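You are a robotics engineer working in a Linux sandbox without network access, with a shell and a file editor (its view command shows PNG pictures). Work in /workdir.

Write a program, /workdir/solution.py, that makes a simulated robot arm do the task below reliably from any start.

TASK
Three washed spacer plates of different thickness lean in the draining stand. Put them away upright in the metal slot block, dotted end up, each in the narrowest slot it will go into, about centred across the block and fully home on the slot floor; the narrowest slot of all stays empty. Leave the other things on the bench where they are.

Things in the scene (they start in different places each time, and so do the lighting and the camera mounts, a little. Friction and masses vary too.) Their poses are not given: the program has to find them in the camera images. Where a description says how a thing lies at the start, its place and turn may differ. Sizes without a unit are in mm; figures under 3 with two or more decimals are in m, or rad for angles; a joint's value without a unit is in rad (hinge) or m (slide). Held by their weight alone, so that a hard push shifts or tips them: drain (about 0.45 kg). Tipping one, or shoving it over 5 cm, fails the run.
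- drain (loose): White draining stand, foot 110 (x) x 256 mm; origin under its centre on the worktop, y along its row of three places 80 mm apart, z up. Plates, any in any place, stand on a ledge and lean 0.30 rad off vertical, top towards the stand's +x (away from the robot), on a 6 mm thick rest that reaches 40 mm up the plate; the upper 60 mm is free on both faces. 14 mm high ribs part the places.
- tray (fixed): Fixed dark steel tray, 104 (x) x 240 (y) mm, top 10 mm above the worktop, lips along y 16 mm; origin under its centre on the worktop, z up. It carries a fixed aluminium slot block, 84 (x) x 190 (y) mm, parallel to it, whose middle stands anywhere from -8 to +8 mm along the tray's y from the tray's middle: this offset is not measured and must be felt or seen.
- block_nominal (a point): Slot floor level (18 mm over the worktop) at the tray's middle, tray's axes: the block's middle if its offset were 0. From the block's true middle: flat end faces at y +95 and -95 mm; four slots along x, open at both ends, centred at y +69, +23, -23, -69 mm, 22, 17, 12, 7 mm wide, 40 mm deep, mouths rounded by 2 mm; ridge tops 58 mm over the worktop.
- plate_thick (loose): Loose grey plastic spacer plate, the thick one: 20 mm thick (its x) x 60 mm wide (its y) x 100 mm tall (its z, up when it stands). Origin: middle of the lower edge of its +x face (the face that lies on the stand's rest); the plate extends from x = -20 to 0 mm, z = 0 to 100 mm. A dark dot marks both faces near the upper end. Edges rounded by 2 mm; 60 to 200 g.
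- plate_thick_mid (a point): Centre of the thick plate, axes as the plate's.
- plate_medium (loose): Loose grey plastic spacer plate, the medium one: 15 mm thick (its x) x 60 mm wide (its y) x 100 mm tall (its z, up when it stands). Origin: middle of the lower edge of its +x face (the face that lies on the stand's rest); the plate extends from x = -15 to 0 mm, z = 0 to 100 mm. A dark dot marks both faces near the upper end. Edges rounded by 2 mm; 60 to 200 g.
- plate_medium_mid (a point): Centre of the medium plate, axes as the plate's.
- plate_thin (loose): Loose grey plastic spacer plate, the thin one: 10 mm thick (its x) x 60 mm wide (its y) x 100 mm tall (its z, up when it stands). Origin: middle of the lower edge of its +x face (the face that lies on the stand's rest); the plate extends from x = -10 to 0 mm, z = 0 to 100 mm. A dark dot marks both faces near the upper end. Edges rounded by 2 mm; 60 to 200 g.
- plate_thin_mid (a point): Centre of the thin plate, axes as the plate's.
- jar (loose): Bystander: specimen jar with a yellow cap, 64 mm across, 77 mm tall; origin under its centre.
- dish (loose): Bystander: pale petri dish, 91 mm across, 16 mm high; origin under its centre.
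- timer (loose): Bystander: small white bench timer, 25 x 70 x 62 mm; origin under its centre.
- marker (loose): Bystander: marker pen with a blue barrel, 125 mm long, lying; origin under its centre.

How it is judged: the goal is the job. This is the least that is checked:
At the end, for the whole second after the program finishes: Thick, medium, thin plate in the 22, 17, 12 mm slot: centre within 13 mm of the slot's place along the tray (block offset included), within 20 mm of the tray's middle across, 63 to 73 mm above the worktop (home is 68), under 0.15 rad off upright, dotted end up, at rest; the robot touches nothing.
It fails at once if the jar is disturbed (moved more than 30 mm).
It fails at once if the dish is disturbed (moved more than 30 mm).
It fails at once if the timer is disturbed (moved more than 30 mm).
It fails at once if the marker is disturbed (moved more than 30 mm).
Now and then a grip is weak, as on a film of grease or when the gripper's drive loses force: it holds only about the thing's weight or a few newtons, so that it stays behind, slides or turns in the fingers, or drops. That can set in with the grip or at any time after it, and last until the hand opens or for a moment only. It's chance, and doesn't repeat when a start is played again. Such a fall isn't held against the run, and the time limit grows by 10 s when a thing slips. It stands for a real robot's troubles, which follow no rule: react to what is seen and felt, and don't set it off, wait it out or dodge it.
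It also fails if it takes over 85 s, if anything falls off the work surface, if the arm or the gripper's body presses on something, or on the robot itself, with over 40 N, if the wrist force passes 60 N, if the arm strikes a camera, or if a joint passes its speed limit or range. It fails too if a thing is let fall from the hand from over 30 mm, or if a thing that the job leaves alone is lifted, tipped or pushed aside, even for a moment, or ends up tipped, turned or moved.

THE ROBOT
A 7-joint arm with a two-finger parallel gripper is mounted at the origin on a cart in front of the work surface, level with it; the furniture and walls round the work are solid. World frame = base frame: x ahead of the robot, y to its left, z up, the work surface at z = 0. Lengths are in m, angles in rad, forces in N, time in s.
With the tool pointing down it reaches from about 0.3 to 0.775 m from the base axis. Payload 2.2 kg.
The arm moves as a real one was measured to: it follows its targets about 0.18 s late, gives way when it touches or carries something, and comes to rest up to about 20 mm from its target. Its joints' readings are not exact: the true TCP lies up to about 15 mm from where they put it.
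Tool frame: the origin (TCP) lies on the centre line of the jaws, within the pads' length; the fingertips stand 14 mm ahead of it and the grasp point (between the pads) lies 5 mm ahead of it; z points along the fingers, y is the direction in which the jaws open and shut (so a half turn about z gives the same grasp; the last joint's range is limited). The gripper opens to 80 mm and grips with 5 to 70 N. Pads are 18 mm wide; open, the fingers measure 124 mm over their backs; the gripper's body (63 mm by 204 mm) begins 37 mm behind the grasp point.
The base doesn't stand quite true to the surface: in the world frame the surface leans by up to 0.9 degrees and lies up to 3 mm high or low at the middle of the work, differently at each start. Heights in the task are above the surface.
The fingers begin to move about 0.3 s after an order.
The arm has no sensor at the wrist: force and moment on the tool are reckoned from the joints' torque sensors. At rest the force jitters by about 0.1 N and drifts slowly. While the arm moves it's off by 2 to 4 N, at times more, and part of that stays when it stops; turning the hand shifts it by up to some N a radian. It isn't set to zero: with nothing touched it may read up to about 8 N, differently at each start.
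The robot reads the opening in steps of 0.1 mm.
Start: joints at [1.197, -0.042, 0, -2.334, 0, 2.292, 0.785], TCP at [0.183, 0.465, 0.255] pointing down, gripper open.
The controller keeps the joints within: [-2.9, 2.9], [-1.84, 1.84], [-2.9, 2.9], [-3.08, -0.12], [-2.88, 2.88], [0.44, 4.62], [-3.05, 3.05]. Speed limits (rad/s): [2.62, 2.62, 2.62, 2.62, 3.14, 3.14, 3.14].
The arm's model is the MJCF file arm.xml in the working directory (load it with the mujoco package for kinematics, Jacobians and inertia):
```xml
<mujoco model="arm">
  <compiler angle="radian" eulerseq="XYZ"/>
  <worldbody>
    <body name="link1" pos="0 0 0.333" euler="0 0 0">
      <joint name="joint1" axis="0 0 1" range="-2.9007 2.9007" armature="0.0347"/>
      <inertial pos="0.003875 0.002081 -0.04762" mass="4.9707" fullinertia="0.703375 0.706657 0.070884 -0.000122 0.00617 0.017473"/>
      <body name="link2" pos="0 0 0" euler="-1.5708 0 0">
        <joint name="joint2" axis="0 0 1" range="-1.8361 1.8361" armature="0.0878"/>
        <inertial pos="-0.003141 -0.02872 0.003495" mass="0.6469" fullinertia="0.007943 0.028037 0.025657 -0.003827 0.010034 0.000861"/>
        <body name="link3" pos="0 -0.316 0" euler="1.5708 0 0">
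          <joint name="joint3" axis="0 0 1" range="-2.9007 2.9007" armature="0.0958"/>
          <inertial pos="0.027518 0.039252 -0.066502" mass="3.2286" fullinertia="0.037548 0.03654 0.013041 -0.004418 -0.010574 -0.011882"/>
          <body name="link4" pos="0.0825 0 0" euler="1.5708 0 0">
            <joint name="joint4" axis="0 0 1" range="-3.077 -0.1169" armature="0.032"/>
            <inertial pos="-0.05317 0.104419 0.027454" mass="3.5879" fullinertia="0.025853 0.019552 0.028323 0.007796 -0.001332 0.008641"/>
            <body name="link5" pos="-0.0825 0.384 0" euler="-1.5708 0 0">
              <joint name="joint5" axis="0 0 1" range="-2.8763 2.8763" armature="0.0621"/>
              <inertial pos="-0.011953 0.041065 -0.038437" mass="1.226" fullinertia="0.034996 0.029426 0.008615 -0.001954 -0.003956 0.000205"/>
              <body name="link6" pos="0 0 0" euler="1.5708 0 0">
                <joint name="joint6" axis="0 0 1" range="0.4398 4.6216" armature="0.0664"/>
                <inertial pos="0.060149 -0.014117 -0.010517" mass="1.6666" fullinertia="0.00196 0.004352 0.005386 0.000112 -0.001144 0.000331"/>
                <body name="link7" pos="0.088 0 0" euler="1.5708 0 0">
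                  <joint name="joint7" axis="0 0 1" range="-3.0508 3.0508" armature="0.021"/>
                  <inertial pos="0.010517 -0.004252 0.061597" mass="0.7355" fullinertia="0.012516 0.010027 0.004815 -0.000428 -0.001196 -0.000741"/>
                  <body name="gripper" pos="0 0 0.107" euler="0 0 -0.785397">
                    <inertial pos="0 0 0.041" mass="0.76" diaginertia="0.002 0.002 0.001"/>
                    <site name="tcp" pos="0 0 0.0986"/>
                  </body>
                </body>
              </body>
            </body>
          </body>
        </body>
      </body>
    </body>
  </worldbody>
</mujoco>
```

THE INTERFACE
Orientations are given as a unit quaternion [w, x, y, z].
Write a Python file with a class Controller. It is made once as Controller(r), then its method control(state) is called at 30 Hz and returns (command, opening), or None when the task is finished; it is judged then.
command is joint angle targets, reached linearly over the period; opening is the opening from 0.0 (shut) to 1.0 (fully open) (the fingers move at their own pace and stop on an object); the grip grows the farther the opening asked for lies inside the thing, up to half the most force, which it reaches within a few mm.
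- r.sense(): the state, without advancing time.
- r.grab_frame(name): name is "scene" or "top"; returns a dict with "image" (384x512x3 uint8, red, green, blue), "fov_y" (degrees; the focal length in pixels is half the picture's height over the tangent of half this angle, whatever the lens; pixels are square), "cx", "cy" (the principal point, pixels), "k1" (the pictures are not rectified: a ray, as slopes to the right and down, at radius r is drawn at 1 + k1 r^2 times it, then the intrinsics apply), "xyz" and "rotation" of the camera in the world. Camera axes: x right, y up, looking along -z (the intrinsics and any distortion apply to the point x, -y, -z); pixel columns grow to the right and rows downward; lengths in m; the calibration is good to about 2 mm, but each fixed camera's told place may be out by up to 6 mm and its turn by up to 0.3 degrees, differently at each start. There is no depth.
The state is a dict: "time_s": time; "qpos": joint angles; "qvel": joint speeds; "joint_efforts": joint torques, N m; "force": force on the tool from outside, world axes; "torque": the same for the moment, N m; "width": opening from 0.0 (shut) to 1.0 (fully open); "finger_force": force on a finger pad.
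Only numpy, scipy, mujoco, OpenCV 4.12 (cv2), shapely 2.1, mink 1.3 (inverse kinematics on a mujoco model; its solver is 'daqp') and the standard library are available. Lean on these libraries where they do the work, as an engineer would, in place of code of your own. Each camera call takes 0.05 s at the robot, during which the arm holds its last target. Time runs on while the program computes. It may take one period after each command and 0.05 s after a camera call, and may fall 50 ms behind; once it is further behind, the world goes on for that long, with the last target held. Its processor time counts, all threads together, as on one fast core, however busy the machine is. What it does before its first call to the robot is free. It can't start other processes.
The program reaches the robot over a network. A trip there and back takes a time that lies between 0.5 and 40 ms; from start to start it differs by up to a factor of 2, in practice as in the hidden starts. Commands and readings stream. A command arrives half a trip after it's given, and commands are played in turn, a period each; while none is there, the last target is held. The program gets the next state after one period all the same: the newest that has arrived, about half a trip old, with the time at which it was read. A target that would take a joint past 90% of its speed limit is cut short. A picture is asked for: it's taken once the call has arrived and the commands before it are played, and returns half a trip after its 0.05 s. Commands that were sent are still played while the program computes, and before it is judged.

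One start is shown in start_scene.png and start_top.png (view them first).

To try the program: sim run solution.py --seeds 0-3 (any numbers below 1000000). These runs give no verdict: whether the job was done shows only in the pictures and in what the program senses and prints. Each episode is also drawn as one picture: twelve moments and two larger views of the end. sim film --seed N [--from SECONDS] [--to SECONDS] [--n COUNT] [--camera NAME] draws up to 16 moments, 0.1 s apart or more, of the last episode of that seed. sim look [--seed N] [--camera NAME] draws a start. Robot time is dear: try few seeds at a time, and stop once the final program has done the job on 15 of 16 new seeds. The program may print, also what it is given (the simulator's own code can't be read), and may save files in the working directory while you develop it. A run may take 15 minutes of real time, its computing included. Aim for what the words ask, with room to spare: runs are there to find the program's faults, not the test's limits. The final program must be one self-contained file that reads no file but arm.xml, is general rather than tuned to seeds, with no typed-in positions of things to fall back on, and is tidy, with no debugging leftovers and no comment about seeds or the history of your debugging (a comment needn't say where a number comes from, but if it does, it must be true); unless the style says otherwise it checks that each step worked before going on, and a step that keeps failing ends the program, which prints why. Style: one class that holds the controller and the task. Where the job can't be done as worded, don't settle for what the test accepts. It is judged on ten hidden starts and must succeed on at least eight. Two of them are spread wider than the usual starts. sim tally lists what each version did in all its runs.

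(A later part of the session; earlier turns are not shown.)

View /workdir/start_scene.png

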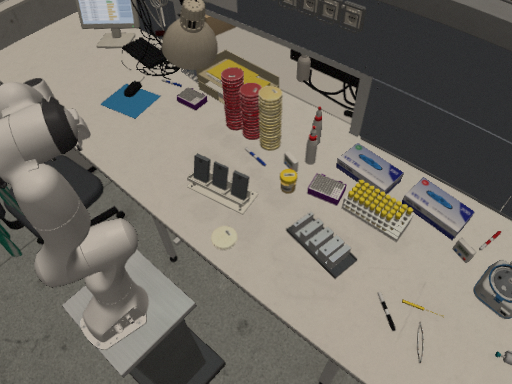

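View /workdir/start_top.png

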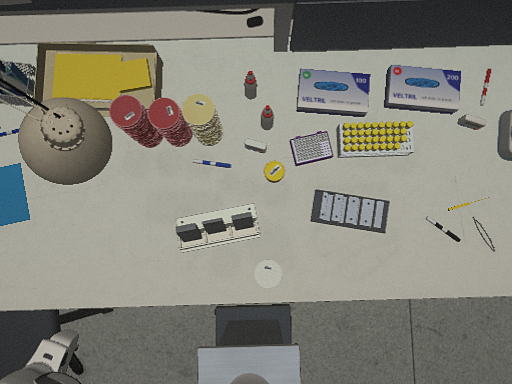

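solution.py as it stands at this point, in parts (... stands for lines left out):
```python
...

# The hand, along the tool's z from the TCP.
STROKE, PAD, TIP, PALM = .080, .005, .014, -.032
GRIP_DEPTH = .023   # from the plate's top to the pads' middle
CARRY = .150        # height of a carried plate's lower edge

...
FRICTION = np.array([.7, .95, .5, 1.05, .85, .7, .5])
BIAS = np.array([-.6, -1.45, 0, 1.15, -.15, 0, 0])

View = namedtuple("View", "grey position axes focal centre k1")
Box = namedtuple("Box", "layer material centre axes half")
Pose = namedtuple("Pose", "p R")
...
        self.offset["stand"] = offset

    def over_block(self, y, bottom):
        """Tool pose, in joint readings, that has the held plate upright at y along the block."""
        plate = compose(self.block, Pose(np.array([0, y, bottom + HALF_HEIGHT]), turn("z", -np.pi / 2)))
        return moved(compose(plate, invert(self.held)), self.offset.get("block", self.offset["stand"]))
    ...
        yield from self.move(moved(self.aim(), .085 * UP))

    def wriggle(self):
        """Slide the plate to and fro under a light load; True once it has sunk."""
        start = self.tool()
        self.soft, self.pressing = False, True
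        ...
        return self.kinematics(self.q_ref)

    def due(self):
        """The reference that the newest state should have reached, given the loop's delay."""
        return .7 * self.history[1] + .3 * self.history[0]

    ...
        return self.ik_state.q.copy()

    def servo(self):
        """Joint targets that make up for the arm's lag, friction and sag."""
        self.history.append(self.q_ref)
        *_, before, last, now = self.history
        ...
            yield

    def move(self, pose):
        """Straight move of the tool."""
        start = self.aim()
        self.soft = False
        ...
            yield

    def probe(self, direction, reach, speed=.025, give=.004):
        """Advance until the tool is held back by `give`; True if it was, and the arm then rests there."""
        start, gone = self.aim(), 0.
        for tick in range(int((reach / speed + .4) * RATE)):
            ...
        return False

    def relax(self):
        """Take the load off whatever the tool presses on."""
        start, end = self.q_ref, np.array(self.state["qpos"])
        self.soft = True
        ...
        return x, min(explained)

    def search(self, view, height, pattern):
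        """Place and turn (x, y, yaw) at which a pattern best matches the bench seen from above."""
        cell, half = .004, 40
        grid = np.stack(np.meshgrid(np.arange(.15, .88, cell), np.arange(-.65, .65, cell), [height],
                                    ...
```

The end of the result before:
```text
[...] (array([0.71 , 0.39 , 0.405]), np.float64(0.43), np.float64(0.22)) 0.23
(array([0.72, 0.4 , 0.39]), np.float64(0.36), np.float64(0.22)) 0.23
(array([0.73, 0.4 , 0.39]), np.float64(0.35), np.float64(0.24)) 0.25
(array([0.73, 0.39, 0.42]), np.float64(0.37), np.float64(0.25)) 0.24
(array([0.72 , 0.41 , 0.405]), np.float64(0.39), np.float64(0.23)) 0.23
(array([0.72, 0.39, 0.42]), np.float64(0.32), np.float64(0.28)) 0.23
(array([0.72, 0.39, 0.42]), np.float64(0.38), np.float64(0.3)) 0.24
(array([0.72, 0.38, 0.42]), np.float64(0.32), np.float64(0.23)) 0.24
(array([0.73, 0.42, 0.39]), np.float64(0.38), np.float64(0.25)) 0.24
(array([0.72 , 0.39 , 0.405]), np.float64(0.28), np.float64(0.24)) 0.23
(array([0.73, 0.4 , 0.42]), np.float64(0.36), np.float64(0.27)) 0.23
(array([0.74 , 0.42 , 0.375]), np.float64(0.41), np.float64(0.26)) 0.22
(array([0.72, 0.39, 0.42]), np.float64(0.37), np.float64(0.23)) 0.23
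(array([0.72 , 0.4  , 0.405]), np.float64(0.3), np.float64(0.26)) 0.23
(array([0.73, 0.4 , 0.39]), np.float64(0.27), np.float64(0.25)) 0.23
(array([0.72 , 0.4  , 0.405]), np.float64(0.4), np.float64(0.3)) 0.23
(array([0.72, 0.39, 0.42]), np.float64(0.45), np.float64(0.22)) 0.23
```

```bash
cd /workdir; cp solution.py v1.py; cat > solution.py <<'E'
"""Move three spacer plates from the draining stand into their slots in the block.

Everything is located by fitting drawn box models to the two camera pictures. The joint readings
are tied to the cameras by sight and touch: at the stand by a finger pad and the palm, at the block
by its end face. Each plate is then lowered into its slot by feel, and the result is looked at.
"""
import itertools
from collections import deque, namedtuple

import cv2
import mink
import mujoco
import numpy as np
from scipy.spatial.transform import Rotation

cv2.setNumThreads(1)

RATE = 30
TIME_LIMIT = 85.
TRIES = 4
UP = np.array([0., 0., 1.])

# The things (m, rad). Plates are numbered thick, medium, thin, as are their slots.
NAMES = ("thick", "medium", "thin")
THICKNESS = np.array([.020, .015, .010])
HALF_WIDTH, HALF_HEIGHT, DOT = .030, .050, .036
SLOTS = ((.069, .022), (.023, .017), (-.023, .012), (-.069, .007))  # centre, width
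BLOCK_END, RIDGE, FLOOR = .095, .058, .018
LEAN, PITCH, LEDGE = .30, .080, .023
LAMP_RADIUS = .10

# The hand; PAD and PALM lie along the tool's z from the TCP.
STROKE, PAD, PALM, HALF_PAD = .080, .005, -.032, .009
FACES, EDGES = 0, 1             # the plate's axis along which the jaws close
GRIP_DEPTH = (.023, .030)       # from the plate's top to the pads' middle, for each of these
FIRM = 15.                      # least finger force of a sound grip, N
CARRY = .150                    # height of a carried plate's lower edge

# The arm's impedance, friction and torque bias, approximately.
JOINT_K = np.diag([40., 30, 50, 25, 35, 25, 10])
JOINT_D = np.diag([4., 6, 5, 5, 3, 2, 1])
TOOL_K = np.diag([400., 400, 400, 15, 15, 15])
TOOL_D = np.diag([37., 37, 37, 2, 2, 2])
FRICTION = np.array([.7, .95, .5, 1.05, .85, .7, .5])
BIAS = np.array([-.6, -1.45, 0, 1.15, -.15, 0, 0])

SUB = 4  # sub-pixels per pixel side when drawing
CORNERS = np.array(list(itertools.product((-1., 1.), repeat=3)))
SIDES = ((0, -1, [0, 1, 3, 2]), (0, 1, [4, 5, 7, 6]), (1, -1, [0, 1, 5, 4]),
         (1, 1, [2, 3, 7, 6]), (2, -1, [0, 2, 6, 4]), (2, 1, [1, 3, 7, 5]))

Pose = namedtuple("Pose", "p R")
View = namedtuple("View", "grey position axes focal centre k1")
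Box = namedtuple("Box", "centre axes half layer material", defaults=(0, 0))
# held: the plate's pose in the tool frame; facing: its turn about the block's z when put away
Grasp = namedtuple("Grasp", "jaws slant held facing opening")


def turn(axis, angle):
    return Rotation.from_rotvec(np.eye(3)["xyz".index(axis)] * angle).as_matrix()


def compose(a, b):
    return Pose(a.p + a.R @ b.p, a.R @ b.R)


def invert(a):
    return Pose(-a.R.T @ a.p, a.R.T)


def moved(a, by):
    return Pose(a.p + by, a.R)


def part(frame, centre, half, layer=0, material=0):
    return Box(frame.p + frame.R @ centre, frame.R, np.array(half), layer, material)


class Controller:
    """The job is one generator that yields once per period; a failed step raises RuntimeError."""

    def __init__(self, r):
        self.robot = r
        self.model = mujoco.MjModel.from_xml_path("arm.xml")
        self.data = mujoco.MjData(self.model)
        self.ik_state = mink.Configuration(self.model)
        self.ik_tool = mink.FrameTask("tcp", "site", 1., .3)
        self.ik_elbow = mink.PostureTask(self.model, [0, 0, .02, 0, 0, 0, 0])
        self.ik_elbow.set_target(np.zeros(7))
        self.trim = BIAS.copy()
        self.soft = False           # no error feedback: the arm gives way
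        self.pressing = False       # no error feedback along the vertical
        self.opening = STROKE
        self.stand_offset = None    # joint readings less camera place, at the stand
        self.block_offset = None    # the same at the block
        self.home = set()
        self.steps = self.job()

    def control(self, state):
        self.state = state
        try:
            next(self.steps)
        except StopIteration:
            return None
        except RuntimeError as reason:
            self.say(f"giving up: {reason}")
            return None
        return self.servo(), self.opening / STROKE

    def say(self, text):
        print(f"{self.state['time_s']:5.1f} s  {text}")

    # ------------------------------------------------------------------ the job

    def job(self):
        self.q_park = self.q_ref = np.array(self.state["qpos"])
        self.history = deque([self.q_ref] * 5, 5)
        self.first = self.look()
        self.find_block()
        self.find_stand()
        self.find_lamp()
        self.study_bench()
        yield
        tries = [0, 0, 0]
        while len(self.home) < 3:
            for i in sorted({0, 1, 2} - self.home):
                tries[i] += 1
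                if tries[i] > TRIES:
                    raise RuntimeError(f"the {NAMES[i]} plate is not home after {TRIES} tries")
                grasp = self.plan(i)
                if not ((yield from self.pick(i, grasp)) and (yield from self.place(i, grasp))):
                    self.say(f"lost the {NAMES[i]} plate")
                    break
                self.home.add(i)
                self.say(f"{NAMES[i]} plate felt home")
            if len(self.home) == 3 and self.state["time_s"] > TIME_LIMIT - 6:
                self.say("no time left for a last look")
                return
            yield from self.withdraw()
            yield from self.travel_to(self.q_park)
            yield from self.wait(.2)
            self.survey()
            yield
        self.say("all three plates seen home")

    def pick(self, i, grasp):
        """Grip plate i and lift it to carrying height; False if it did not come along."""
        plate = self.plates[i]
        at = compose(plate, invert(grasp.held))
        back = -at.R[:, 2]
        over_plate = False
        if self.stand_offset is None:
            over_plate = yield from self.calibrate(i, grasp)
        at = moved(at, self.offset_at(plate.p))
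        if not over_plate:
            self.opening = grasp.opening
            yield from self.approach(at)
        if grasp.jaws == EDGES and plate.p[2] < THICKNESS[i]:
            yield from self.move(moved(at, .015 * UP))
            yield from self.settle(.002)
            if (yield from self.probe(-UP, .030)):
                at = Pose(self.tool().p + .002 * UP, at.R)
        for _ in range(TRIES):
            yield from self.move(at)
            yield from self.settle(.003)
            yield from self.fingers(0.)
            if not self.holding(i, grasp):
                self.say(f"fingers closed to {self.width() * 1e3:.1f} mm")
                break
            yield from self.move(moved(at, .020 * (back if grasp.jaws == FACES else UP)))
            if self.holding(i, grasp) and self.state["finger_force"] < FIRM:
                self.say("weak grip: setting the plate down to grip again")
                yield from self.move(moved(at, .004 * UP))
                yield from self.probe(-UP, .004)
                yield from self.fingers(min(grasp.opening, self.width() + .010))
                continue
            rise = CARRY + HALF_HEIGHT - plate.p[2]
            yield from self.move(self.shy(moved(at, .020 * back + (rise - .020 * back[2]) * UP)))
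            return self.holding(i, grasp)
        yield from self.fingers(grasp.opening)
        return False

    def calibrate(self, i, grasp):
        """Tie the joint readings to the cameras at the stand; True if the jaws end up round plate i.

        A pad seen in the picture fixes two directions, the palm set on a plate's top the third.
        """
        square = self.held_pose(FACES, 0., 1)
        direct = grasp.slant == 0
        if direct:
            at = compose(self.plates[i], invert(grasp.held))
        else:
            at = max((compose(plate, invert(square)) for plate in self.plates),
                     key=lambda pose: self.lamp_gap(self.reach(pose)))
        down = at.R[:, 2]
        before = self.shifted(self.first, self.stand_shift)[1]
        eye = (before.position - at.p) @ at.R
        twists = (np.arctan2(eye[1], eye[0]) - np.array([.55, -.55, 2.59, -2.59]) + np.pi) % (2 * np.pi) - np.pi
        for twist in sorted(twists, key=abs)[:3]:
            yield from self.travel(self.shy(Pose(at.p - .065 * down + .020 * UP, at.R @ turn("z", twist))))
            yield from self.wait(.3)
            seen = self.see_pad(before)
            yield
            if seen:
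                break
        else:
            raise RuntimeError("the finger pad cannot be seen")
        offset, sight = seen
        yield from self.move(moved(at, offset - .045 * down))
        yield from self.move(moved(at, offset - .005 * down))
        if not (yield from self.probe(down, .045)):
            raise RuntimeError("the palm did not meet the plate")
        palm = at.p + (PAD - PALM - GRIP_DEPTH[FACES]) * down
        self.stand_offset = offset + sight * ((self.tool().p - palm - offset) @ down) / (sight @ down)
        if not direct:
            yield from self.move(self.above(moved(at, self.stand_offset)))
        return direct

    def place(self, i, grasp):
        """Put the held plate i into its slot; False if it was lost on the way."""
        y, along = SLOTS[i][0], self.block.R[:, 1]
        offset = self.block_offset if grasp.jaws == FACES else None
        for _ in range(2):
            if offset is None:
                offset = yield from self.feel_end(i, grasp)
                if offset is None:
                    return False
            if grasp.jaws == FACES:
                # Past the block's far end no other plate stands behind this one in the picture.
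                yield from self.travel(self.shy(self.over_block(grasp, offset, BLOCK_END + .025, CARRY)))
                yield from self.wait(.25)
                if not self.holding(i, grasp):
                    return False
                self.block_offset = offset
                grasp = self.see_held(i, grasp, offset)
                yield
            yield from self.move(self.over_block(grasp, offset, y, CARRY - (.01 if self.home else .05)))
            if not self.holding(i, grasp):
                return False
            yield from self.move(self.over_block(grasp, offset, y, RIDGE + (.012, .020)[grasp.jaws]))
            yield from self.settle(.0008, along)
            floor = self.over_block(grasp, offset, y, FLOOR)
            seated = yield from self.insert(i, grasp, floor)
            if not self.holding(i, grasp):
                return False
            if seated:
                if grasp.jaws == FACES:
                    miss = (self.tool().p - floor.p) @ along
                    self.block_offset = offset + (miss - np.clip(miss, -.0007, .0007)) * along
                yield from self.fingers(self.width() + .007)
                yield from self.withdraw()
                self.plates[i] = self.seat(i)
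                return True
            self.say(f"the {NAMES[i]} plate did not go in")
            yield from self.move(self.over_block(grasp, offset, y, CARRY))
            offset = None
        raise RuntimeError(f"the {NAMES[i]} plate will not go into its slot")

    def feel_end(self, i, grasp):
        """Offset of the joint readings at the block, from touching an end face with the held plate."""
        offset, along = self.offset_at(self.block.p), self.block.R[:, 1]
        face = BLOCK_END + THICKNESS[i] / 2
        far_end = self.over_block(grasp, offset, face + .018, CARRY)
        end = 1 if grasp.jaws == FACES and not self.home and self.lamp_gap(self.reach(far_end)) > 0 else -1
        yield from self.travel(self.over_block(grasp, offset, end * (face + .018), CARRY))
        for gap in (.018, .032):
            if not self.holding(i, grasp):
                return None
            yield from self.move(self.over_block(grasp, offset, end * (face + gap), RIDGE + .015))
            if (yield from self.probe(-UP, .035, speed=.06, give=.006)):
                yield from self.move(moved(self.aim(), .020 * UP))
                continue
            yield from self.wait(.1)
            touched = yield from self.probe(-end * along, gap + .022, speed=(.025, .015)[grasp.jaws],
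                                            give=(.004, .003)[grasp.jaws])
            offset = offset + (self.tool().p - self.over_block(grasp, offset, end * face, 0).p) @ along * along
            if not self.holding(i, grasp):
                return None
            yield from self.move(self.over_block(grasp, offset, end * (face + .020), CARRY - .02))
            if touched:
                return offset
            break
        raise RuntimeError("the block's end face was not felt")

    def insert(self, i, grasp, floor):
        """Lower the plate until it stops; True if that is on the slot's floor."""
        for _ in range(3):
            stopped = yield from self.probe(-UP, self.aim().p[2] - floor.p[2] + .022, speed=.05, give=.007)
            if not self.holding(i, grasp):
                return False
            if self.tool().p[2] - floor.p[2] < .014:
                return stopped
            if not (yield from self.wriggle()):
                return False
        return False

    def wriggle(self):
        """Slide the plate to and fro under a light load; True once it has sunk."""
        start, sunk = self.tool(), False
        self.soft, self.pressing = False, True
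        for t in np.arange(1, 5 * RATE) / RATE:
            sideways = (.002 + .0016 * t) * np.sin(3.8 * t) * self.block.R[:, 1]
            pose = Pose(start.p + sideways - min(.008, .03 * t) * UP, turn("z", .02 * np.sin(6.5 * t)) @ start.R)
            self.q_ref = self.solve(pose, self.q_ref)
            yield
            sunk = start.p[2] - self.tool().p[2] > .0035
            if sunk:
                break
        self.pressing = False
        yield from self.relax()
        return sunk

    def holding(self, i, grasp):
        return abs(self.width() - (THICKNESS[i], 2 * HALF_WIDTH)[grasp.jaws]) < .0025

    def offset_at(self, point):
        """The offset of the joint readings measured nearest to a point."""
        if self.block_offset is not None and self.nearer_block(point):
            return self.block_offset
        return np.zeros(3) if self.stand_offset is None else self.stand_offset

    def nearer_block(self, point):
        return np.linalg.norm(point - self.block.p) < np.linalg.norm(point - self.stand.p)

    def upright(self, y, bottom, facing=-np.pi / 2):
        return compose(self.block, Pose(np.array([0, y, bottom + HALF_HEIGHT]), turn("z", facing)))

    def seat(self, i):
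        return self.upright(SLOTS[i][0], FLOOR)

    def over_block(self, grasp, offset, y, bottom):
        """Tool pose, in joint readings, that has the held plate upright at y along the block."""
        return moved(compose(self.upright(y, bottom, grasp.facing), invert(grasp.held)), offset)

    # ------------------------------------------------------------------ grasps and clearance

    @staticmethod
    def held_pose(jaws, slant, flip, proud=0.):
        """The plate in the tool frame, for a hand slanted from the plate's z about the jaws' axis."""
        closing, across = np.eye(3)[jaws] * flip, np.eye(3)[1 - jaws]
        forward = -np.cos(slant) * UP - np.sin(slant) * across
        aside = .024 * np.sin(slant) if jaws == FACES else proud * np.sign(slant)
        pads = (HALF_HEIGHT - GRIP_DEPTH[jaws]) * UP + aside * across
        return invert(Pose(pads - PAD * forward, np.column_stack([np.cross(closing, forward), closing, forward])))

    def grasps(self, i):
        """The grasps from above on plate i, the plainest first."""
        plate = self.plates[i]
        kinds = [(FACES, slant, THICKNESS[i] + gap) for slant in (0., .25, .5, .8, 1.15) for gap in (.036, .012)]
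        kinds += [(EDGES, slant, STROKE) for slant in (.8, 1., 1.2, .5)]
        for jaws, size, opening in kinds:
            for slant, flip in itertools.product(sorted({-size, size}), (1, -1)):
                at = compose(plate, invert(self.held_pose(jaws, slant, flip)))
                if at.R[2, 2] > -np.cos(.85):
                    continue
                tips = at.p[2] + (PAD + HALF_PAD) * at.R[2, 2] - HALF_PAD * abs(at.R[2, 0])
                held = self.held_pose(jaws, slant, flip, max(0., .002 - tips))
                for facing in (-flip * np.pi / 2, flip * np.pi / 2):
                    yield Grasp(jaws, slant, held, facing, opening)

    def plan(self, i):
        """The plainest grasp that leaves room both where plate i is and at its slot."""
        solid = [part(self.block, (0, 0, RIDGE / 2), (.042, BLOCK_END, RIDGE / 2)),
                 part(self.block, (0, self.tray_y, .008), (.052, .120, .008)),
                 part(self.stand, (.007, 0, .003), (.055, .128, .003)),
                 part(self.stand, (-.020, 0, .020), (.025, .125, .020)),
                 part(self.stand, (.010, 0, .032), (.010, .125, .032))]
        solid += [self.plate_box(self.plates[k], THICKNESS[k]) for k in range(3) if k != i]
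        best, best_gap = None, -.004
        for grasp in self.grasps(i):
            at = compose(self.plates[i], invert(grasp.held))
            grip = (THICKNESS[i], 2 * HALF_WIDTH)[grasp.jaws] + .007
            stops = [(at, grasp.opening), (self.over_block(grasp, 0., SLOTS[i][0], FLOOR), grip),
                     (self.above(at), grasp.opening), (self.over_block(grasp, 0., SLOTS[i][0], CARRY), grip)]
            gap = min(self.bench_gap(*stop, solid) for stop in stops)
            if gap > best_gap:
                joints = [self.reach(pose) for pose, _ in stops]
                if all(self.reaches(q, pose) for q, (pose, _) in zip(joints, stops)):
                    gap = min(gap, *(self.lamp_gap(q) for q in joints))
                    if gap > best_gap:
                        best, best_gap = grasp, gap
            if best_gap > .002:
                break
        if best is None:
            raise RuntimeError(f"there is no room to grasp the {NAMES[i]} plate as it lies")
        return best

    @staticmethod
    def hand_spheres(pose, opening):
        """Centres and radii of spheres that fill the fingers, the hand and the wrist above it."""
        spheres = [(x, side * (opening / 2 + r), z, r) for side in (-1, 1)
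                   for x, z, r in ((-.004, .009, .005), (.004, .009, .005), (0, -.007, .008), (0, -.022, .011))]
        spheres += [(x, y, z, .012) for x in (-.0195, 0, .0195) for y in np.linspace(-.09, .09, 13)
                    for z in (-.044, -.065, -.086)]
        spheres += [(0, 0, z, .048) for z in (-.13, -.17, -.21, -.245)] + [(0, .05, -.125, .04)]
        spheres = np.array(spheres)
        return pose.p + spheres[:, :3] @ pose.R.T, spheres[:, 3]

    def bench_gap(self, pose, opening, solid):
        """Room between the hand and the bench, the given boxes and whatever else both cameras saw."""
        centres, radii = self.hand_spheres(pose, opening)
        gaps = centres[:, 2] - radii + .001
        for box in solid:
            outside = np.abs((centres - box.centre) @ box.axes) - box.half
            gaps = np.minimum(gaps, np.linalg.norm(np.maximum(outside, 0), axis=1) - radii)
        free = np.zeros(len(centres))
        for view, distance in zip(self.first, self.to_clutter):
            scale = (centres - view.position) @ view.axes[:, 2] / view.focal
            free = np.maximum(free, self.sample(distance, self.project(view, centres)) * scale)
        low = centres[:, 2] - radii < .080
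        return min(gaps.min(), (free - radii)[low].min(initial=1.))

    def lamp_gap(self, q):
        """Room to spare between the arm and the lamp's shade with the space above it."""
        centres, radii = self.hand_spheres(self.kinematics(q), STROKE)
        joint = self.data.joint("joint6")
        centres = np.vstack([centres, joint.xanchor + np.outer([-.05, 0, .05], joint.xaxis)])
        away = centres - self.lamp
        away[:, 2] = np.minimum(away[:, 2], 0)
        return (np.linalg.norm(away, axis=1) - np.r_[radii, [.06] * 3]).min() - LAMP_RADIUS - .030

    def shy(self, pose):
        """A pose in the open, drawn back from the lamp if it is too near."""
        away = (pose.p - self.lamp) * [1, 1, 0]
        for _ in range(10):
            if self.lamp_gap(self.reach(pose)) > 0:
                break
            pose = moved(pose, .012 * away / np.linalg.norm(away))
        return pose

    def headroom(self, pose):
        """How far the open hand has to rise from a pose to pass over everything on the bench."""
        centres, radii = self.hand_spheres(pose, STROKE)
        return max(0., CARRY - (centres[:, 2] - radii).min())

    def above(self, at):
        pose = moved(at, -.055 * at.R[:, 2])
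        return moved(pose, max(.015, self.headroom(pose)) * UP)

    # ------------------------------------------------------------------ the arm

    def kinematics(self, q):
        self.data.qpos[:] = q
        mujoco.mj_kinematics(self.model, self.data)
        return Pose(self.data.site_xpos[0].copy(), self.data.site_xmat[0].reshape(3, 3).copy())

    def jacobian(self, q):
        self.data.qpos[:] = q
        mujoco.mj_forward(self.model, self.data)
        jacobian = np.zeros((6, 7))
        mujoco.mj_jacSite(self.model, self.data, jacobian[:3], jacobian[3:], 0)
        return jacobian

    def tool(self):
        return self.kinematics(self.state["qpos"])

    def aim(self):
        return self.kinematics(self.q_ref)

    def due(self):
        """The reference that the newest state should have reached, given the loop's delay."""
        return .3 * self.history[0] + .7 * self.history[1]

    def width(self):
        return self.state["width"] * STROKE

    def solve(self, pose, q, rounds=2):
        self.ik_state.update(q)
        self.ik_tool.set_target(mink.SE3.from_rotation_and_translation(mink.SO3.from_matrix(pose.R), pose.p))
        for _ in range(rounds):
            step = mink.solve_ik(self.ik_state, [self.ik_tool, self.ik_elbow], 1., "daqp", 1e-6)
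            self.ik_state.integrate_inplace(step / max(1., np.abs(step).max() / .5), 1.)
            if np.abs(step).max() < 1e-3:
                break
        return self.ik_state.q.copy()

    def reach(self, pose):
        """Joint angles for a pose, sought from the start posture turned towards it."""
        q = self.q_park.copy()
        q[0] = np.arctan2(pose.p[1], pose.p[0])
        spin = Rotation.from_matrix(self.kinematics(q).R.T @ pose.R).as_quat()
        q[6] = np.clip((q[6] + 2 * np.arctan2(spin[2], spin[3]) + np.pi) % (2 * np.pi) - np.pi, -2.9, 2.9)
        return self.solve(pose, q, 20)

    def reaches(self, q, pose):
        low, high = self.model.jnt_range.T
        there = self.kinematics(q)
        return (np.linalg.norm(there.p - pose.p) < .001 and np.abs(there.R - pose.R).max() < .01
                and np.minimum(q - low, high - q).min() > .2)

    def servo(self):
        """Joint targets that make up for the arm's lag, friction and sag."""
        self.history.append(self.q_ref)
        *_, before, last, now = self.history
        speed, acceleration = (now - last) * RATE, (now - 2 * last + before) * RATE ** 2
        jacobian, inertial = self.jacobian(now), np.zeros(7)
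        mujoco.mj_mulM(self.model, self.data, inertial, acceleration)
        error = np.zeros(7) if self.soft else self.due() - self.state["qpos"]
        if self.pressing:
            error -= np.linalg.pinv(jacobian)[:, 2] * (jacobian[2] @ error)
        if np.abs(speed).max() < .25:
            self.trim += .8 * FRICTION * np.clip(error / .004, -1, 1) / RATE
            self.trim = np.clip(self.trim, BIAS - 2 * FRICTION, BIAS + 2 * FRICTION)
        torque = (self.trim + inertial + (JOINT_D + jacobian.T @ TOOL_D @ jacobian) @ speed
                  + .8 * FRICTION * np.tanh(speed / .01 + error / .002))
        stiffness = JOINT_K + jacobian.T @ TOOL_K @ jacobian
        return now + np.linalg.solve(stiffness, torque) + .5 * np.clip(error, -.01, .01)

    @staticmethod
    def ease(duration):
        u = np.linspace(0, 1, int(duration * RATE) + 1)[1:]
        return u ** 3 * (10 - 15 * u + 6 * u ** 2)

    def wait(self, duration):
        for _ in range(round(duration * RATE)):
            yield

    def travel(self, pose):
        yield from self.travel_to(self.reach(pose))

    def travel_to(self, goal):
        """Move in joint space, on a path bowed so that it neither sags nor brushes the lamp."""
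        start = self.q_ref
        middle = (start + goal) / 2
        here = self.kinematics(middle).p
        per_metre = np.linalg.pinv(self.jacobian(middle))[:, :3]
        sag = (self.kinematics(start).p[2] + self.kinematics(goal).p[2]) / 2 - here[2]
        inward = -here * [1, 1, 0] / np.linalg.norm(here[:2])
        least = min(0., self.lamp_gap(start), self.lamp_gap(goal)) - .003

        def path(u):
            return start + u * (goal - start) + 4 * u * (1 - u) * bow

        for pull in np.arange(0, .16, .03):
            bow = per_metre @ (max(sag, 0.) * UP + pull * inward)
            if min(self.lamp_gap(path(u)) for u in np.linspace(.1, .9, 9)) > least:
                break
        self.soft = False
        swing = np.max((np.abs(goal - start) + np.abs(bow)) * [1, 1.2, 1, 1, .9, .9, .65])
        for u in self.ease(min(.7, .3 + 2 * swing) + swing):
            self.q_ref = path(u)
            yield

    def move(self, pose):
        """Straight move of the tool."""
        start = self.aim()
        twist = Rotation.from_matrix(pose.R @ start.R.T).as_rotvec()
        swing = np.abs(self.solve(pose, self.q_ref, 8) - self.q_ref).max()
        self.soft = False
        for u in self.ease(.3 + max(1.9 * np.linalg.norm(pose.p - start.p) ** .5, 1.3 * swing)):
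            here = Pose(start.p + u * (pose.p - start.p), Rotation.from_rotvec(u * twist).as_matrix() @ start.R)
            self.q_ref = self.solve(here, self.q_ref)
            yield

    def approach(self, at):
        """Come in over a grasp pose, to where a straight move finishes the way."""
        yield from self.travel(self.above(at))
        if self.above(at).p[2] - at.p[2] > .09 or self.opening < .04:
            yield from self.move(moved(at, -.045 * at.R[:, 2]))
            yield from self.settle(.0015)

    def withdraw(self):
        rise = self.headroom(self.aim())
        if rise > .005:
            yield from self.move(moved(self.aim(), (rise + .012) * UP))

    def settle(self, tolerance, along=None):
        yield from self.wait(.12)
        for _ in range(RATE):
            miss = self.tool().p - self.aim().p
            if np.linalg.norm(miss if along is None else miss @ along) < tolerance:
                return
            yield

    def probe(self, direction, reach, speed=.025, give=.004):
        """Advance until the tool is held back by `give`; True if it was, and the arm then rests there."""
        start, gone = self.aim(), 0.
        for tick in range(int((reach / speed + .3) * RATE)):
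            gone = min(reach, gone + speed / RATE * min(1., (tick + 1) / 5))
            self.q_ref = self.solve(moved(start, gone * direction), self.q_ref)
            yield
            behind = (self.kinematics(self.due()).p - self.tool().p) @ direction
            self.soft = behind > .003
            if behind > give and tick > 6:
                yield from self.wait(.2)
                yield from self.relax()
                return True
        return False

    def relax(self):
        """Take the load off whatever the tool presses on."""
        start, end = self.q_ref, np.array(self.state["qpos"])
        self.soft = True
        for u in np.linspace(0, 1, 7)[1:]:
            self.q_ref = start + u * (end - start)
            self.history.extend([self.q_ref] * 2)  # no feed-forward: the arm itself is to stay put
            yield

    def fingers(self, opening):
        self.opening = min(opening, STROKE)
        yield from self.wait(.45)
        for _ in range(RATE):
            before = self.width()
            yield from self.wait(.1)
            if abs(self.width() - before) < .0003:
                return

    # ------------------------------------------------------------------ pictures and model fitting

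    def grab(self, name):
        frame = self.robot.grab_frame(name)
        grey = cv2.cvtColor(frame["image"].astype(np.float32), cv2.COLOR_RGB2GRAY)
        axes = Rotation.from_quat(np.roll(frame["rotation"], -1)).as_matrix() * [1, -1, -1]
        focal = grey.shape[0] / 2 / np.tan(np.radians(frame["fov_y"]) / 2)
        return View(grey, np.array(frame["xyz"]), axes, focal, np.array([frame["cx"], frame["cy"]]), frame["k1"])

    def look(self):
        return [self.grab("top"), self.grab("scene")]

    @staticmethod
    def shifted(views, shift):
        """The views with the last one, the scene camera's, shifted to agree with the top camera."""
        return views[:-1] + [views[-1]._replace(centre=views[-1].centre + shift)]

    @staticmethod
    def project(view, points):
        ray = (points - view.position) @ view.axes
        slope = ray[..., :2] / ray[..., 2:]
        return view.centre + view.focal * slope * (1 + view.k1 * (slope ** 2).sum(-1, keepdims=True))

    @staticmethod
    def sample(image, pixels):
        grid = np.float32(pixels).reshape(len(pixels), -1, 2)
        return cv2.remap(image, grid, None, cv2.INTER_LINEAR, borderMode=cv2.BORDER_REPLICATE).reshape(pixels.shape[:-1])

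    def outline(self, view, box):
        return self.project(view, box.centre + (CORNERS * box.half) @ box.axes.T)

    def silhouette(self, view, boxes, grow=0):
        mask = np.zeros(view.grey.shape, np.uint8)
        for box in boxes:
            cv2.fillConvexPoly(mask, cv2.convexHull(np.round(self.outline(view, box)).astype(np.int32)), 1)
        return cv2.dilate(mask, np.ones((2 * grow + 1,) * 2, np.uint8)) > 0

    def draw(self, view, boxes, low, size):
        """Label image of the boxes' visible sides: one label per material and direction."""
        labels = np.zeros(size[::-1] * SUB, np.uint8)
        for box in sorted(boxes, key=lambda b: (b.layer, -np.linalg.norm(b.centre - view.position))):
            corners = np.round(((self.outline(view, box) - low + .5) * SUB - .5) * 16).astype(np.int32)
            eye = (view.position - box.centre) @ box.axes
            for axis, sign, side in SIDES:
                if eye[axis] * sign > box.half[axis]:
                    cv2.fillConvexPoly(labels, corners[side], 1 + 3 * box.material + axis, cv2.LINE_8, 4)
        return labels

    @staticmethod
    def shade(labels, shades):
        small = cv2.resize(cv2.LUT(labels, shades), None, fx=1 / SUB, fy=1 / SUB, interpolation=cv2.INTER_AREA)
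        return cv2.GaussianBlur(small, (0, 0), .55)

    def fit(self, model, guess, step, spread, backdrops=None, hidden=()):
        """Render-and-compare fit of model(parameters) -> (boxes, views), by Gauss-Newton steps.

        Each kind of side gets the grey that suits it best; pixels behind the hidden boxes are left
        out. Returns the parameters and the share of variance explained in the worse picture.
        """
        guess, step, spread = (np.array(a, float) for a in (guess, step, spread))
        x, pure = guess.copy(), np.eye(256, dtype=np.float32)
        for _ in range(18):
            hessian, gradient, explained = np.diag((step / spread) ** 2), (guess - x) * step / spread ** 2, []
            trials = [model(x + d) for d in [0, *np.diag(step), *-np.diag(step)]]
            for n, view in enumerate(trials[0][1]):
                corners = np.concatenate([self.outline(view, box) for box in trials[0][0]])
                limit = np.array(view.grey.shape[::-1])
                low = np.clip(corners.min(0) - 6, 0, limit - 4).astype(int)
                size = np.clip(corners.max(0) + 6, low + 4, limit).astype(int) - low
                window = np.s_[low[1]:low[1] + size[1], low[0]:low[0] + size[0]]
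                labels = [self.draw(views[n], boxes, low, size) for boxes, views in trials]
                near = cv2.dilate(labels[0][SUB // 2::SUB, SUB // 2::SUB], np.ones((9, 9), np.uint8)) > 0
                near &= ~self.silhouette(view, hidden)[window]
                if near.sum() < 30:
                    explained.append(0.)
                    continue
                seen = view.grey[window][near]
                back = backdrops[n][window][near] / seen.mean() if backdrops else 1.
                kinds = np.union1d([0], np.flatnonzero(np.bincount(labels[0][::2, ::2].ravel())))
                cover = np.stack([self.shade(labels[0], pure[k])[near] for k in kinds], 1)
                cover[:, 0] *= back
                weight = np.ones(len(seen))
                for _ in range(3):
                    greys = np.linalg.solve(cover.T * weight @ cover + .5 * np.eye(len(kinds)),
                                            cover.T * weight @ seen + .5 * seen.mean())
                    residual = seen - cover @ greys
                    weight = 1 / (1 + (residual / 25) ** 2)
                shades = np.float32(greys[1:] @ pure[kinds[1:]])
                drawn = np.array([self.shade(a, shades)[near] + greys[0] * back * self.shade(a, pure[0])[near]
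                                  for a in labels[1:]])
                slope = (drawn[:len(x)] - drawn[len(x):]) / 2
                hessian += slope * weight @ slope.T / 30 ** 2
                gradient += slope * weight @ residual / 30 ** 2
                explained.append(1 - np.mean(residual ** 2) / np.var(seen))
            change = np.linalg.solve(hessian, gradient)
            x += change * step
            if np.abs(change).max() < .04:
                break
        return x, min(explained)

    @staticmethod
    def bench_grid(height, cell=.004):
        return np.stack(np.meshgrid(np.arange(.15, .88, cell), np.arange(-.65, .65, cell), [height],
                                    indexing="ij"), -1)[:, :, 0]

    def search(self, height, pattern):
        """Place and turn (x, y, yaw) at which a pattern best matches the bench seen from above."""
        view, grid, half = self.first[0], self.bench_grid(height), 40
        plan = self.sample(cv2.GaussianBlur(view.grey, (0, 0), .8), self.project(view, grid))
        u, v = np.mgrid[-half:half + 1, -half:half + 1] * (grid[1, 0, 0] - grid[0, 0, 0])
        found = []
        for yaw in np.arange(-.88, .89, .08):
            template, mask = pattern(np.cos(yaw) * u + np.sin(yaw) * v, np.cos(yaw) * v - np.sin(yaw) * u)
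            score = cv2.matchTemplate(plan, np.float32(template), cv2.TM_CCOEFF_NORMED, mask=np.float32(mask))
            score = np.nan_to_num(score, posinf=0.)
            a, b = np.unravel_index(score.argmax(), score.shape)
            found.append((score[a, b], *grid[a + half, b + half, :2], yaw))
        return max(found)[1:]

    @staticmethod
    def plate_box(plate, thickness, buried=0.):
        """A plate as it looks, a little smaller for its rounded edges, less a buried lower part."""
        return part(plate, (0, 0, buried / 2),
                    (thickness / 2 - .001, HALF_WIDTH - .0005, HALF_HEIGHT - .0005 - buried / 2))

    def block_boxes(self, block, tray_y):
        edges = [BLOCK_END] + [y + side * width / 2 for y, width in SLOTS for side in (1, -1)] + [-BLOCK_END]
        ridges = [part(block, (0, (a + b) / 2, .038), (.042, (a - b) / 2, .02), 3, 1)
                  for a, b in zip(edges[::2], edges[1::2])]
        return [part(block, (0, tray_y, .005), (.052, .12, .005), 0),
                part(block, (.049, tray_y, .013), (.003, .12, .003), 1),
                part(block, (0, 0, .014), (.042, BLOCK_END, .004), 2, 1), *ridges,
                part(block, (-.049, tray_y, .013), (.003, .12, .003), 4)]

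    # ------------------------------------------------------------------ seeing the start

    def find_block(self):
        def pattern(x, y):
            return (~((abs(x) < .052) & (abs(y) < .12)) + .7 * ((abs(x) < .04) & (abs(y) < BLOCK_END)),
                    (abs(x) < .07) & (abs(y) < .14))

        def pose(x):
            return Pose(np.array([x[0], x[1], 0]), turn("z", x[2]))

        x, quality = self.fit(lambda x: (self.block_boxes(pose(x), x[3]), self.shifted(self.first, x[4:])),
                              [*self.search(.02, pattern), 0, 0, 0],
                              [.002, .002, .02, .002, .7, .7], [.05, .05, .5, .01, 5, 5])
        if quality < .65:
            raise RuntimeError("the slot block cannot be found")
        self.block, self.tray_y, self.block_shift = pose(x), x[3], x[4:]

    def find_stand(self):
        def pattern(x, y):
            return (~((abs(x) < .021) & (abs(y) < .11) & (abs((y + PITCH / 2) % PITCH - PITCH / 2) < .032)),
                    (abs(x) < .05) & (abs(y) < .14))

        def poses(x):
            axes = turn("z", x[3]) @ turn("y", LEAN)
            return [Pose(x[:3] + axes @ [-x[4 + k] / 2, PITCH * (k - 1) + x[7 + k], HALF_HEIGHT], axes)
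                    for k in range(3)]

        def model(x):
            return [self.plate_box(*plate) for plate in zip(poses(x), x[4:7])], self.shifted(self.first, x[10:])

        x0, y0, yaw = self.search(.09, pattern)
        x, quality = self.fit(model, [x0 - .008, y0, LEDGE, yaw, *[.015] * 3, 0, 0, 0, *self.block_shift],
                              [.002] * 3 + [.02] + [.002] * 6 + [.7] * 2,
                              [.05, .05, .002, .5] + [.01] * 3 + [.005] * 3 + [2] * 2)
        if quality < .65:
            raise RuntimeError("the plates cannot be found")
        self.plates = [poses(x)[k] for k in np.argsort(-x[4:7])]
        self.stand, self.stand_shift = Pose(np.array([x[0], x[1], 0]), turn("z", x[3])), x[10:]

    def find_lamp(self):
        """The lamp's shade hangs at wrist height: the ball with a round, plain outline in both views."""
        grid = np.mgrid[.4:.9:.01, -.65:.65:.01, .3:.6:.015].reshape(3, -1).T
        total = np.zeros(len(grid))
        for view in self.first:
            small = cv2.pyrDown(np.log(view.grey + 20))
            slope = cv2.Sobel(small, -1, 1, 0) + 1j * cv2.Sobel(small, -1, 0, 1)
            edges = slope ** 2 / (abs(slope) ** 2 + .25)
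            at = np.round(self.project(view, grid) / 2).astype(int)
            radius = np.round(view.focal * LAMP_RADIUS / ((grid - view.position) @ view.axes[:, 2]) / 2)
            inside = (at >= 0).all(1) & (at < small.shape[::-1]).all(1)
            total[~inside] = -np.inf
            for r in np.unique(radius[inside]):
                row, column = np.mgrid[-r - 3:r + 4, -r - 3:r + 4]
                ray = column + 1j * row
                ring = np.exp(-((abs(ray) - r) / 1.5) ** 2)
                ring = ring / ring.sum() * np.exp(2j * np.angle(ray))
                body = (abs(ray) > .6 * r) & (abs(ray) < r - 3)
                score = (cv2.filter2D(edges.real, -1, ring.real) + cv2.filter2D(edges.imag, -1, ring.imag)
                         - cv2.filter2D(abs(edges), -1, .5 * body / body.sum()))
                these = inside & (radius == r)
                total[these] += score[at[these, 1], at[these, 0]]
        self.lamp = grid[total.argmax()]

    def study_bench(self):
        """Keep the first pictures with the plates painted out, and a map of the other things in them."""
        plates = [self.plate_box(*plate) for plate in zip(self.plates, THICKNESS)]
        known = plates + self.block_boxes(self.block, self.tray_y) + [
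            part(self.stand, (.007, 0, .003), (.055, .128, .003)), part(self.stand, (-.01, 0, .03), (.035, .125, .03))]
        between = (self.block.p + self.stand.p) / 2 + np.mgrid[-.12:.12:.01, -.35:.35:.01, 0:1].reshape(3, -1).T
        self.backdrops, self.to_clutter = [], []
        for view in self.shifted(self.first, self.stand_shift):
            covered = self.silhouette(view, plates, 2)
            around = np.median(view.grey[self.silhouette(view, plates, 5) & ~covered])
            self.backdrops.append(np.where(covered, around, view.grey))
            bare = np.median(self.sample(view.grey, self.project(view, between)))
            odd = np.uint8(abs(cv2.GaussianBlur(view.grey, (0, 0), 1) / bare - 1) > .12)
            odd[self.silhouette(view, known, 4)] = 0
            odd = cv2.morphologyEx(odd, cv2.MORPH_CLOSE, np.ones((5, 5), np.uint8))
            self.to_clutter.append(cv2.distanceTransform(1 - odd, cv2.DIST_L2, 3))

    # ------------------------------------------------------------------ seeing the hand and the plates

    def see_pad(self, before):
        """Offset of the joint readings across the line of sight, and that line, from the far black pad."""
        view = self.grab("scene")._replace(centre=before.centre)
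        tool = self.tool()
        side = -np.sign((view.position - tool.p) @ tool.R[:, 1])
        pad = part(tool, (0, side * (self.width() / 2 + .002), PAD), (HALF_PAD, .002, HALF_PAD))
        expected, roam = self.project(view, pad.centre), 9
        low, size = np.round(expected).astype(int) - 6 - roam, np.array([13, 13]) + 2 * roam
        window = np.s_[low[1]:low[1] + size[1], low[0]:low[0] + size[0]]
        bench = np.percentile(before.grey, 75)
        dark, was_dark = (np.clip((.55 - v.grey[window] / bench) / .3, 0, 1) for v in (view, before))
        template = self.shade(self.draw(view, [pad], low + roam, size - 2 * roam), np.float32(np.arange(256) > 0))
        score = cv2.matchTemplate(np.float32(dark * (1 - .6 * was_dark)), template, cv2.TM_CCORR) / template.sum()
        _, best, _, at = cv2.minMaxLoc(cv2.resize(score, None, fx=8, fy=8, interpolation=cv2.INTER_CUBIC))
        if best < .22:
            return None
        shift = (np.array(at) + .5) / 8 - .5 - roam
        slope = (self.project(view, pad.centre + .001 * np.eye(3)) - expected).T / .001
        sight = pad.centre - view.position
        return -np.linalg.pinv(slope) @ shift, sight / np.linalg.norm(sight)

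    def see_held(self, i, grasp, offset):
        """The grasp as it is now: the plate may have slid or turned between the pads."""
        views = self.shifted([self.grab("scene")], self.block_shift)
        tool = moved(self.tool(), -offset)
        hand = [part(tool, (0, 0, PALM - .04), (.033, .106, .042)), part(tool, (0, 0, -.008), (.015, .028, .027))]

        def held(x):
            return compose(Pose(np.array([x[0], 0, x[1]]), turn("y", x[2])), grasp.held)

        def model(x):
            return [self.plate_box(compose(tool, held(x)), THICKNESS[i])], views

        for guess in ((0, -.005, 0), (0, .015, 0), (0, .005, .4), (0, .005, -.4)):
            x, quality = self.fit(model, guess, [.002, .002, .03], [.03, .03, .5], self.backdrops[1:], hand)
            if quality > .93 and self.evidence(views[0], self.backdrops[1], model(x)[0][0], hand) > .7:
                return grasp._replace(held=held(x))
        self.say("the held plate is not seen clearly: going by feel")
        return grasp

    @staticmethod
    def changed(view, backdrop):
        return abs(cv2.GaussianBlur(view.grey - backdrop, (0, 0), .8)) > .07 * backdrop + 4

    def evidence(self, view, backdrop, box, hidden):
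        """Share of a box's outline, where not hidden, that differs from the empty scene."""
        inside = self.silhouette(view, [box]) & ~self.silhouette(view, hidden)
        return (self.changed(view, backdrop) & inside).sum() / max(inside.sum(), 20)

    def survey(self):
        """With the arm out of the way, find out which plates are home and where the others are."""
        views = self.look()
        found = self.see_seated(self.shifted(views, self.block_shift))
        for i in sorted({0, 1, 2} - found):
            others = [self.plate_box(self.plates[k], THICKNESS[k], .04 * (k in self.home)) for k in range(3) if k != i]
            pose, score = self.see_plate(views, i, self.plates[i], others, .08)
            if score > .8 and np.linalg.norm(pose.p - self.plates[i].p) < .02:
                self.plates[i] = pose
                found.add(i)
        for i in sorted({0, 1, 2} - found):
            others = [self.plate_box(self.plates[k], THICKNESS[k], .04 * (k in self.home)) for k in found]
            self.plates[i] = self.see_fallen(views, i, others)
            found.add(i)

    def see_seated(self, views):
        """Measure the plates that stand in their slots, keep `home` up to date, and return them."""
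        def boxes(x, plates):
            return [self.plate_box(pose(i, at), THICKNESS[i], RIDGE - FLOOR) for i, at in zip(plates, x.reshape(-1, 4))]

        def pose(i, x):
            return compose(self.seat(i), Pose(np.array([0, x[0], x[1]]), turn("x", x[2]) @ turn("y", x[3])))

        waiting = sorted({0, 1, 2} - self.home)[:1]
        for plates in (sorted(self.home) + waiting, sorted(self.home)):
            if not plates:
                return set()
            x, quality = self.fit(lambda x: (boxes(x, plates), views), np.zeros(4 * len(plates)),
                                  [.002, .002, .03, .03] * len(plates), [.03, .01, .1, .03] * len(plates),
                                  self.backdrops)
            *behind, front = boxes(x, plates)
            if set(plates) == self.home or (
                    quality > .75 and self.evidence(views[1], self.backdrops[1], front, behind) > .75):
                break
        if quality < .75:
            self.say("the plates in the block are not seen clearly")
            return set(plates)
        for i, at in zip(plates, x.reshape(-1, 4)):
            self.plates[i] = pose(i, at)
            self.say(f"{NAMES[i]} plate seen {at[0] * 1e3:+.0f} mm off centre, {at[1] * 1e3:+.0f} mm off the floor")
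            if abs(at[0]) < .010 and abs(at[1]) < .005 and abs(at[2]) < .12:
                self.home.add(i)
            else:
                self.home.discard(i)
        return set(plates)

    def see_plate(self, views, i, guess, others, doubt):
        """Pose of plate i near a guess, and how well both pictures bear it out (0 to 1)."""
        views = self.shifted(views, self.block_shift if self.nearer_block(guess.p) else self.stand_shift)

        def pose(x):
            return Pose(guess.p + x[:3], Rotation.from_rotvec(x[3:]).as_matrix() @ guess.R)

        x, quality = self.fit(lambda x: ([self.plate_box(pose(x), THICKNESS[i])], views), np.zeros(6),
                              [.002] * 3 + [.04] * 3, [.03] * 3 + [doubt] * 3, self.backdrops, others)
        box = self.plate_box(pose(x), THICKNESS[i])
        return pose(x), min(quality, *(self.evidence(*pair, box, others) for pair in zip(views, self.backdrops)))

    def see_fallen(self, views, i, others):
        """Pose of a plate that may lie anywhere, with its z towards the dot."""
        grid = self.bench_grid(.02)
        new = self.changed(views[0], self.backdrops[0]) & ~self.silhouette(views[0], others, 2)
        new = np.uint8((self.sample(np.float32(new), self.project(views[0], grid)) > .5) & (grid[..., 0] > .28))
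        count, labels, stats, _ = cv2.connectedComponentsWithStats(
            cv2.morphologyEx(new, cv2.MORPH_OPEN, np.ones((3, 3), np.uint8)))
        if count < 2:
            raise RuntimeError(f"the {NAMES[i]} plate is nowhere to be seen")
        blob = grid[labels == 1 + stats[1:, cv2.CC_STAT_AREA].argmax()]
        centre, length = blob.mean(0), np.linalg.svd(blob - blob.mean(0), full_matrices=False)[2][0]
        heading = turn("z", np.arctan2(length[1], length[0]))
        flat, slopes = turn("y", np.pi / 2), (-.8, -.35, .35, .8)
        guesses = [(THICKNESS[i] / 2, flat), (.030, turn("x", np.pi / 2) @ flat), (RIDGE + THICKNESS[i] / 2, flat)]
        guesses += [(.015 + .04 * abs(a), turn(axis, a) @ flat) for axis in "xy" for a in slopes]
        guesses += [(z, turn("x", a) @ turn("z", np.pi / 2)) for z in (.06, .10) for a in (-.3, .3)]
        best, best_score = None, .6
        for height, axes in guesses:
            ray = centre - views[0].position
            guess = Pose(centre + ray * (height - centre[2]) / ray[2], heading @ axes)
            plate, score = self.see_plate(views, i, guess, others, .5)
            if score > best_score:
                best, best_score = plate, score
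            if best_score > .9:
                break
        if best is None:
            raise RuntimeError(f"it is not clear how the {NAMES[i]} plate lies")
        normal = best.R[:, 0] * np.sign(best.R[2, 0])
        if normal[2] > np.cos(.15) and best.p[2] < THICKNESS[i] / 2 + .006:
            level = Rotation.align_vectors([UP], [normal])[0].as_matrix()
            best = Pose(np.array([*best.p[:2], THICKNESS[i] / 2]), level @ best.R)
        darker = 0.
        for view in self.shifted(views, self.block_shift if self.nearer_block(best.p) else self.stand_shift):
            eye = view.position - best.p
            facing = eye @ best.R[:, 0] / np.linalg.norm(eye)
            ends = best.p + np.sign(facing) * THICKNESS[i] / 2 * best.R[:, 0] + np.outer([DOT, -DOT], best.R[:, 2])
            upper, lower = self.sample(cv2.GaussianBlur(view.grey, (0, 0), .8), self.project(view, ends))
            darker += facing ** 2 * (lower - upper)
        self.say(f"found the {NAMES[i]} plate at {np.round(best.p, 3)}")
        return best if darker > 0 else Pose(best.p, best.R @ turn("x", np.pi))
E
cat > off.py <<'E'
import pickle,glob,time
from solution import *
np.set_printoptions(precision=3,suppress=True,linewidth=170)
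def load(fn):
    L,P,F=pickle.load(open(fn,'rb'));V=[View(*x[2])._replace(grey=x[2][0].astype(np.float32)) for x in F]
    c=Controller(None);c.state=L[0][0];c.q_park=c.q_ref=c.state['qpos'];c.first=V[:2];c.find_block();c.find_stand();c.find_lamp();c.study_bench();return c,V,L
if __name__=='__main__':
  for fn in sorted(glob.glob('data/r_*')):
    c,V,L=load(fn);t=time.time();g=[c.plan(i) for i in range(3)];print(fn,c.lamp,[(x.jaws,x.slant,round(x.facing,1),round(x.opening,3)) for x in g],time.time()-t)
    f=c.fit
    def fit(*a,**k):
        r=f(*a,**k);print('   fit',r[0]*1e3,round(r[1],3));return r
    c.fit=fit;c.say=lambda s:0
    c.home={0,1,2};c.look=lambda:V[-2:];c.survey();print('  ',c.home)
  # dot position
  c,V,L=load(fn);v=c.shifted(c.first,c.stand_shift)[1];z=np.arange(.02,.05,.002)
  print(z);print(np.mean([c.sample(v.grey,c.project(v,p.p-p.R[:,0]*t/2+np.outer(z,p.R[:,2]))) for p,t in zip(c.plates,THICKNESS)],0).round())
E
OMP_NUM_THREADS=1 python off.py
```

```text
data/r_449353.pkl [0.72 0.4  0.39] [(0, -0.0, -1.6, np.float64(0.056)), (0, -0.0, -1.6, np.float64(0.051)), (0, -0.0, -1.6, np.float64(0.046))] 0.01296854019165039
   fit [  1.934  -1.425   5.512  -1.265  -0.822  -0.72   -9.173 -19.621   1.172  -0.528  10.643 -15.896] 0.897
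   {0, 1, 2}
data/r_450985.pkl [0.71  0.39  0.405] [(0, -0.0, -1.6, np.float64(0.056)), (0, -0.0, -1.6, np.float64(0.051)), (0, -0.0, -1.6, np.float64(0.046))] 0.01315617561340332
   fit [  4.024  -2.609  17.06  -14.891   3.733  -1.857  11.835 -23.129   5.978  -0.744  11.219 -25.128] 0.933
   {0, 1, 2}
data/r_457160.pkl [0.73  0.4   0.405] [(0, -0.0, -1.6, np.float64(0.056)), (0, -0.0, -1.6, np.float64(0.051)), (0, -0.0, -1.6, np.float64(0.046))] 0.013097047805786133
   fit [  0.525  -1.908 -21.269  20.62    0.604  -2.07  -17.645   5.093   1.914  -2.541   8.058  -0.901] 0.936
   {0, 1, 2}
data/r_462134.pkl [0.72  0.39  0.405] [(0, -0.0, -1.6, np.float64(0.056)), (0, -0.0, -1.6, np.float64(0.051)), (0, -0.0, -1.6, np.float64(0.046))] 0.012921333312988281
   fit [ 1.146 -3.742 -5.886 11.155  0.749 -2.523  9.309  7.339  1.527 -1.821 20.201 -0.561] 0.918
   {0, 1, 2}
data/r_464046.pkl [0.73 0.39 0.42] [(0, -0.0, -1.6, np.float64(0.056)), (0, -0.0, -1.6, np.float64(0.051)), (0, -0.0, -1.6, np.float64(0.046))] 0.013219356536865234
   fit [ 2.368  1.071  9.307 31.842  2.274  0.327  9.611 22.491  5.105 -0.652  6.199 12.01 ] 0.889
   {0, 1, 2}
data/r_464318.pkl [0.73  0.39  0.405] [(0, -0.0, -1.6, np.float64(0.056)), (0, -0.0, -1.6, np.float64(0.051)), (0, -0.0, -1.6, np.float64(0.046))] 0.01340484619140625
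   fit [  1.959  -1.777 -27.735 -13.543   2.868  -1.443 -17.331 -12.066   1.979  -0.074   0.326 -14.219] 0.931
   {0, 1, 2}
data/r_467784.pkl [0.73 0.39 0.42] [(0, -0.0, -1.6, np.float64(0.056)), (0, -0.0, -1.6, np.float64(0.051)), (0, -0.25, -1.6, np.float64(0.046))] 0.04870915412902832
   fit [  0.459  -4.913 -41.351  -4.355   3.804  -5.293 -38.9    -7.155   1.867  -5.064 -42.745  -7.908] 0.893
   {0}
data/r_472539.pkl [0.72 0.39 0.42] [(0, -0.0, -1.6, np.float64(0.056)), (0, -0.0, -1.6, np.float64(0.051)), (0, -0.0, -1.6, np.float64(0.046))] 0.013518095016479492
   fit [-1.468 -3.105 -4.557 14.102 -1.082 -3.254 20.163 10.947  0.186 -3.946 -7.911  5.763] 0.932
   {0, 1, 2}
data/r_479706.pkl [0.72 0.39 0.42] [(0, -0.0, -1.6, np.float64(0.056)), (0, -0.0, -1.6, np.float64(0.051)), (0, -0.0, -1.6, np.float64(0.046))] 0.013872385025024414
   fit [  2.682  -0.437 -23.062  -8.913   3.959  -0.114 -10.855  -8.213   3.655   0.352   7.229  -2.782] 0.913
   {0, 1, 2}
data/r_482077.pkl [0.73  0.39  0.405] [(0, -0.0, -1.6, np.float64(0.056)), (0, -0.0, -1.6, np.float64(0.051)), (0, -0.0, -1.6, np.float64(0.046))] 0.014603137969970703
   fit [  1.92   -0.932 -19.329 -14.211   8.529  -1.88   -6.801  -0.566   9.326  -2.066 -18.177  -4.473] 0.917
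   {0, 1, 2}
data/r_485117.pkl [0.73 0.4  0.42] [(0, -0.0, -1.6, np.float64(0.056)), (0, -0.0, -1.6, np.float64(0.051)), (0, -0.0, -1.6, np.float64(0.046))] 0.013936042785644531
   fit [  3.119  -0.599 -27.889   1.887   3.34   -1.888 -14.258   4.855   4.823  -1.609  10.752  17.454] 0.889
   {0, 1, 2}
data/r_495526.pkl [0.73 0.41 0.39] [(0, -0.0, -1.6, np.float64(0.056)), (0, -0.0, -1.6, np.float64(0.051)), (0, -0.0, -1.6, np.float64(0.046))] 0.012459516525268555
   fit [  3.282  -0.911  12.108 -12.375   2.444  -1.106  -7.251 -11.008   4.727   0.224  -2.806 -15.568] 0.926
   {0, 1, 2}
data/r_498648.pkl [0.73  0.39  0.405] [(0, -0.0, -1.6, np.float64(0.056)), (0, -0.0, -1.6, np.float64(0.051)), (0, -0.0, -1.6, np.float64(0.046))] 0.013055801391601562
   fit [ -2.549  -2.855 -37.857   1.173   4.988  -2.658 -40.984  -3.019  -5.086  -7.187  49.856  -7.138] 0.737
   {0, 1, 2}
[0.02  0.022 0.024 0.026 0.028 0.03  0.032 0.034 0.036 0.038 0.04  0.042 0.044 0.046 0.048]
[60. 60. 60. 60. 59. 55. 51. 48. 45. 44. 43. 44. 48. 55. 64.]
```

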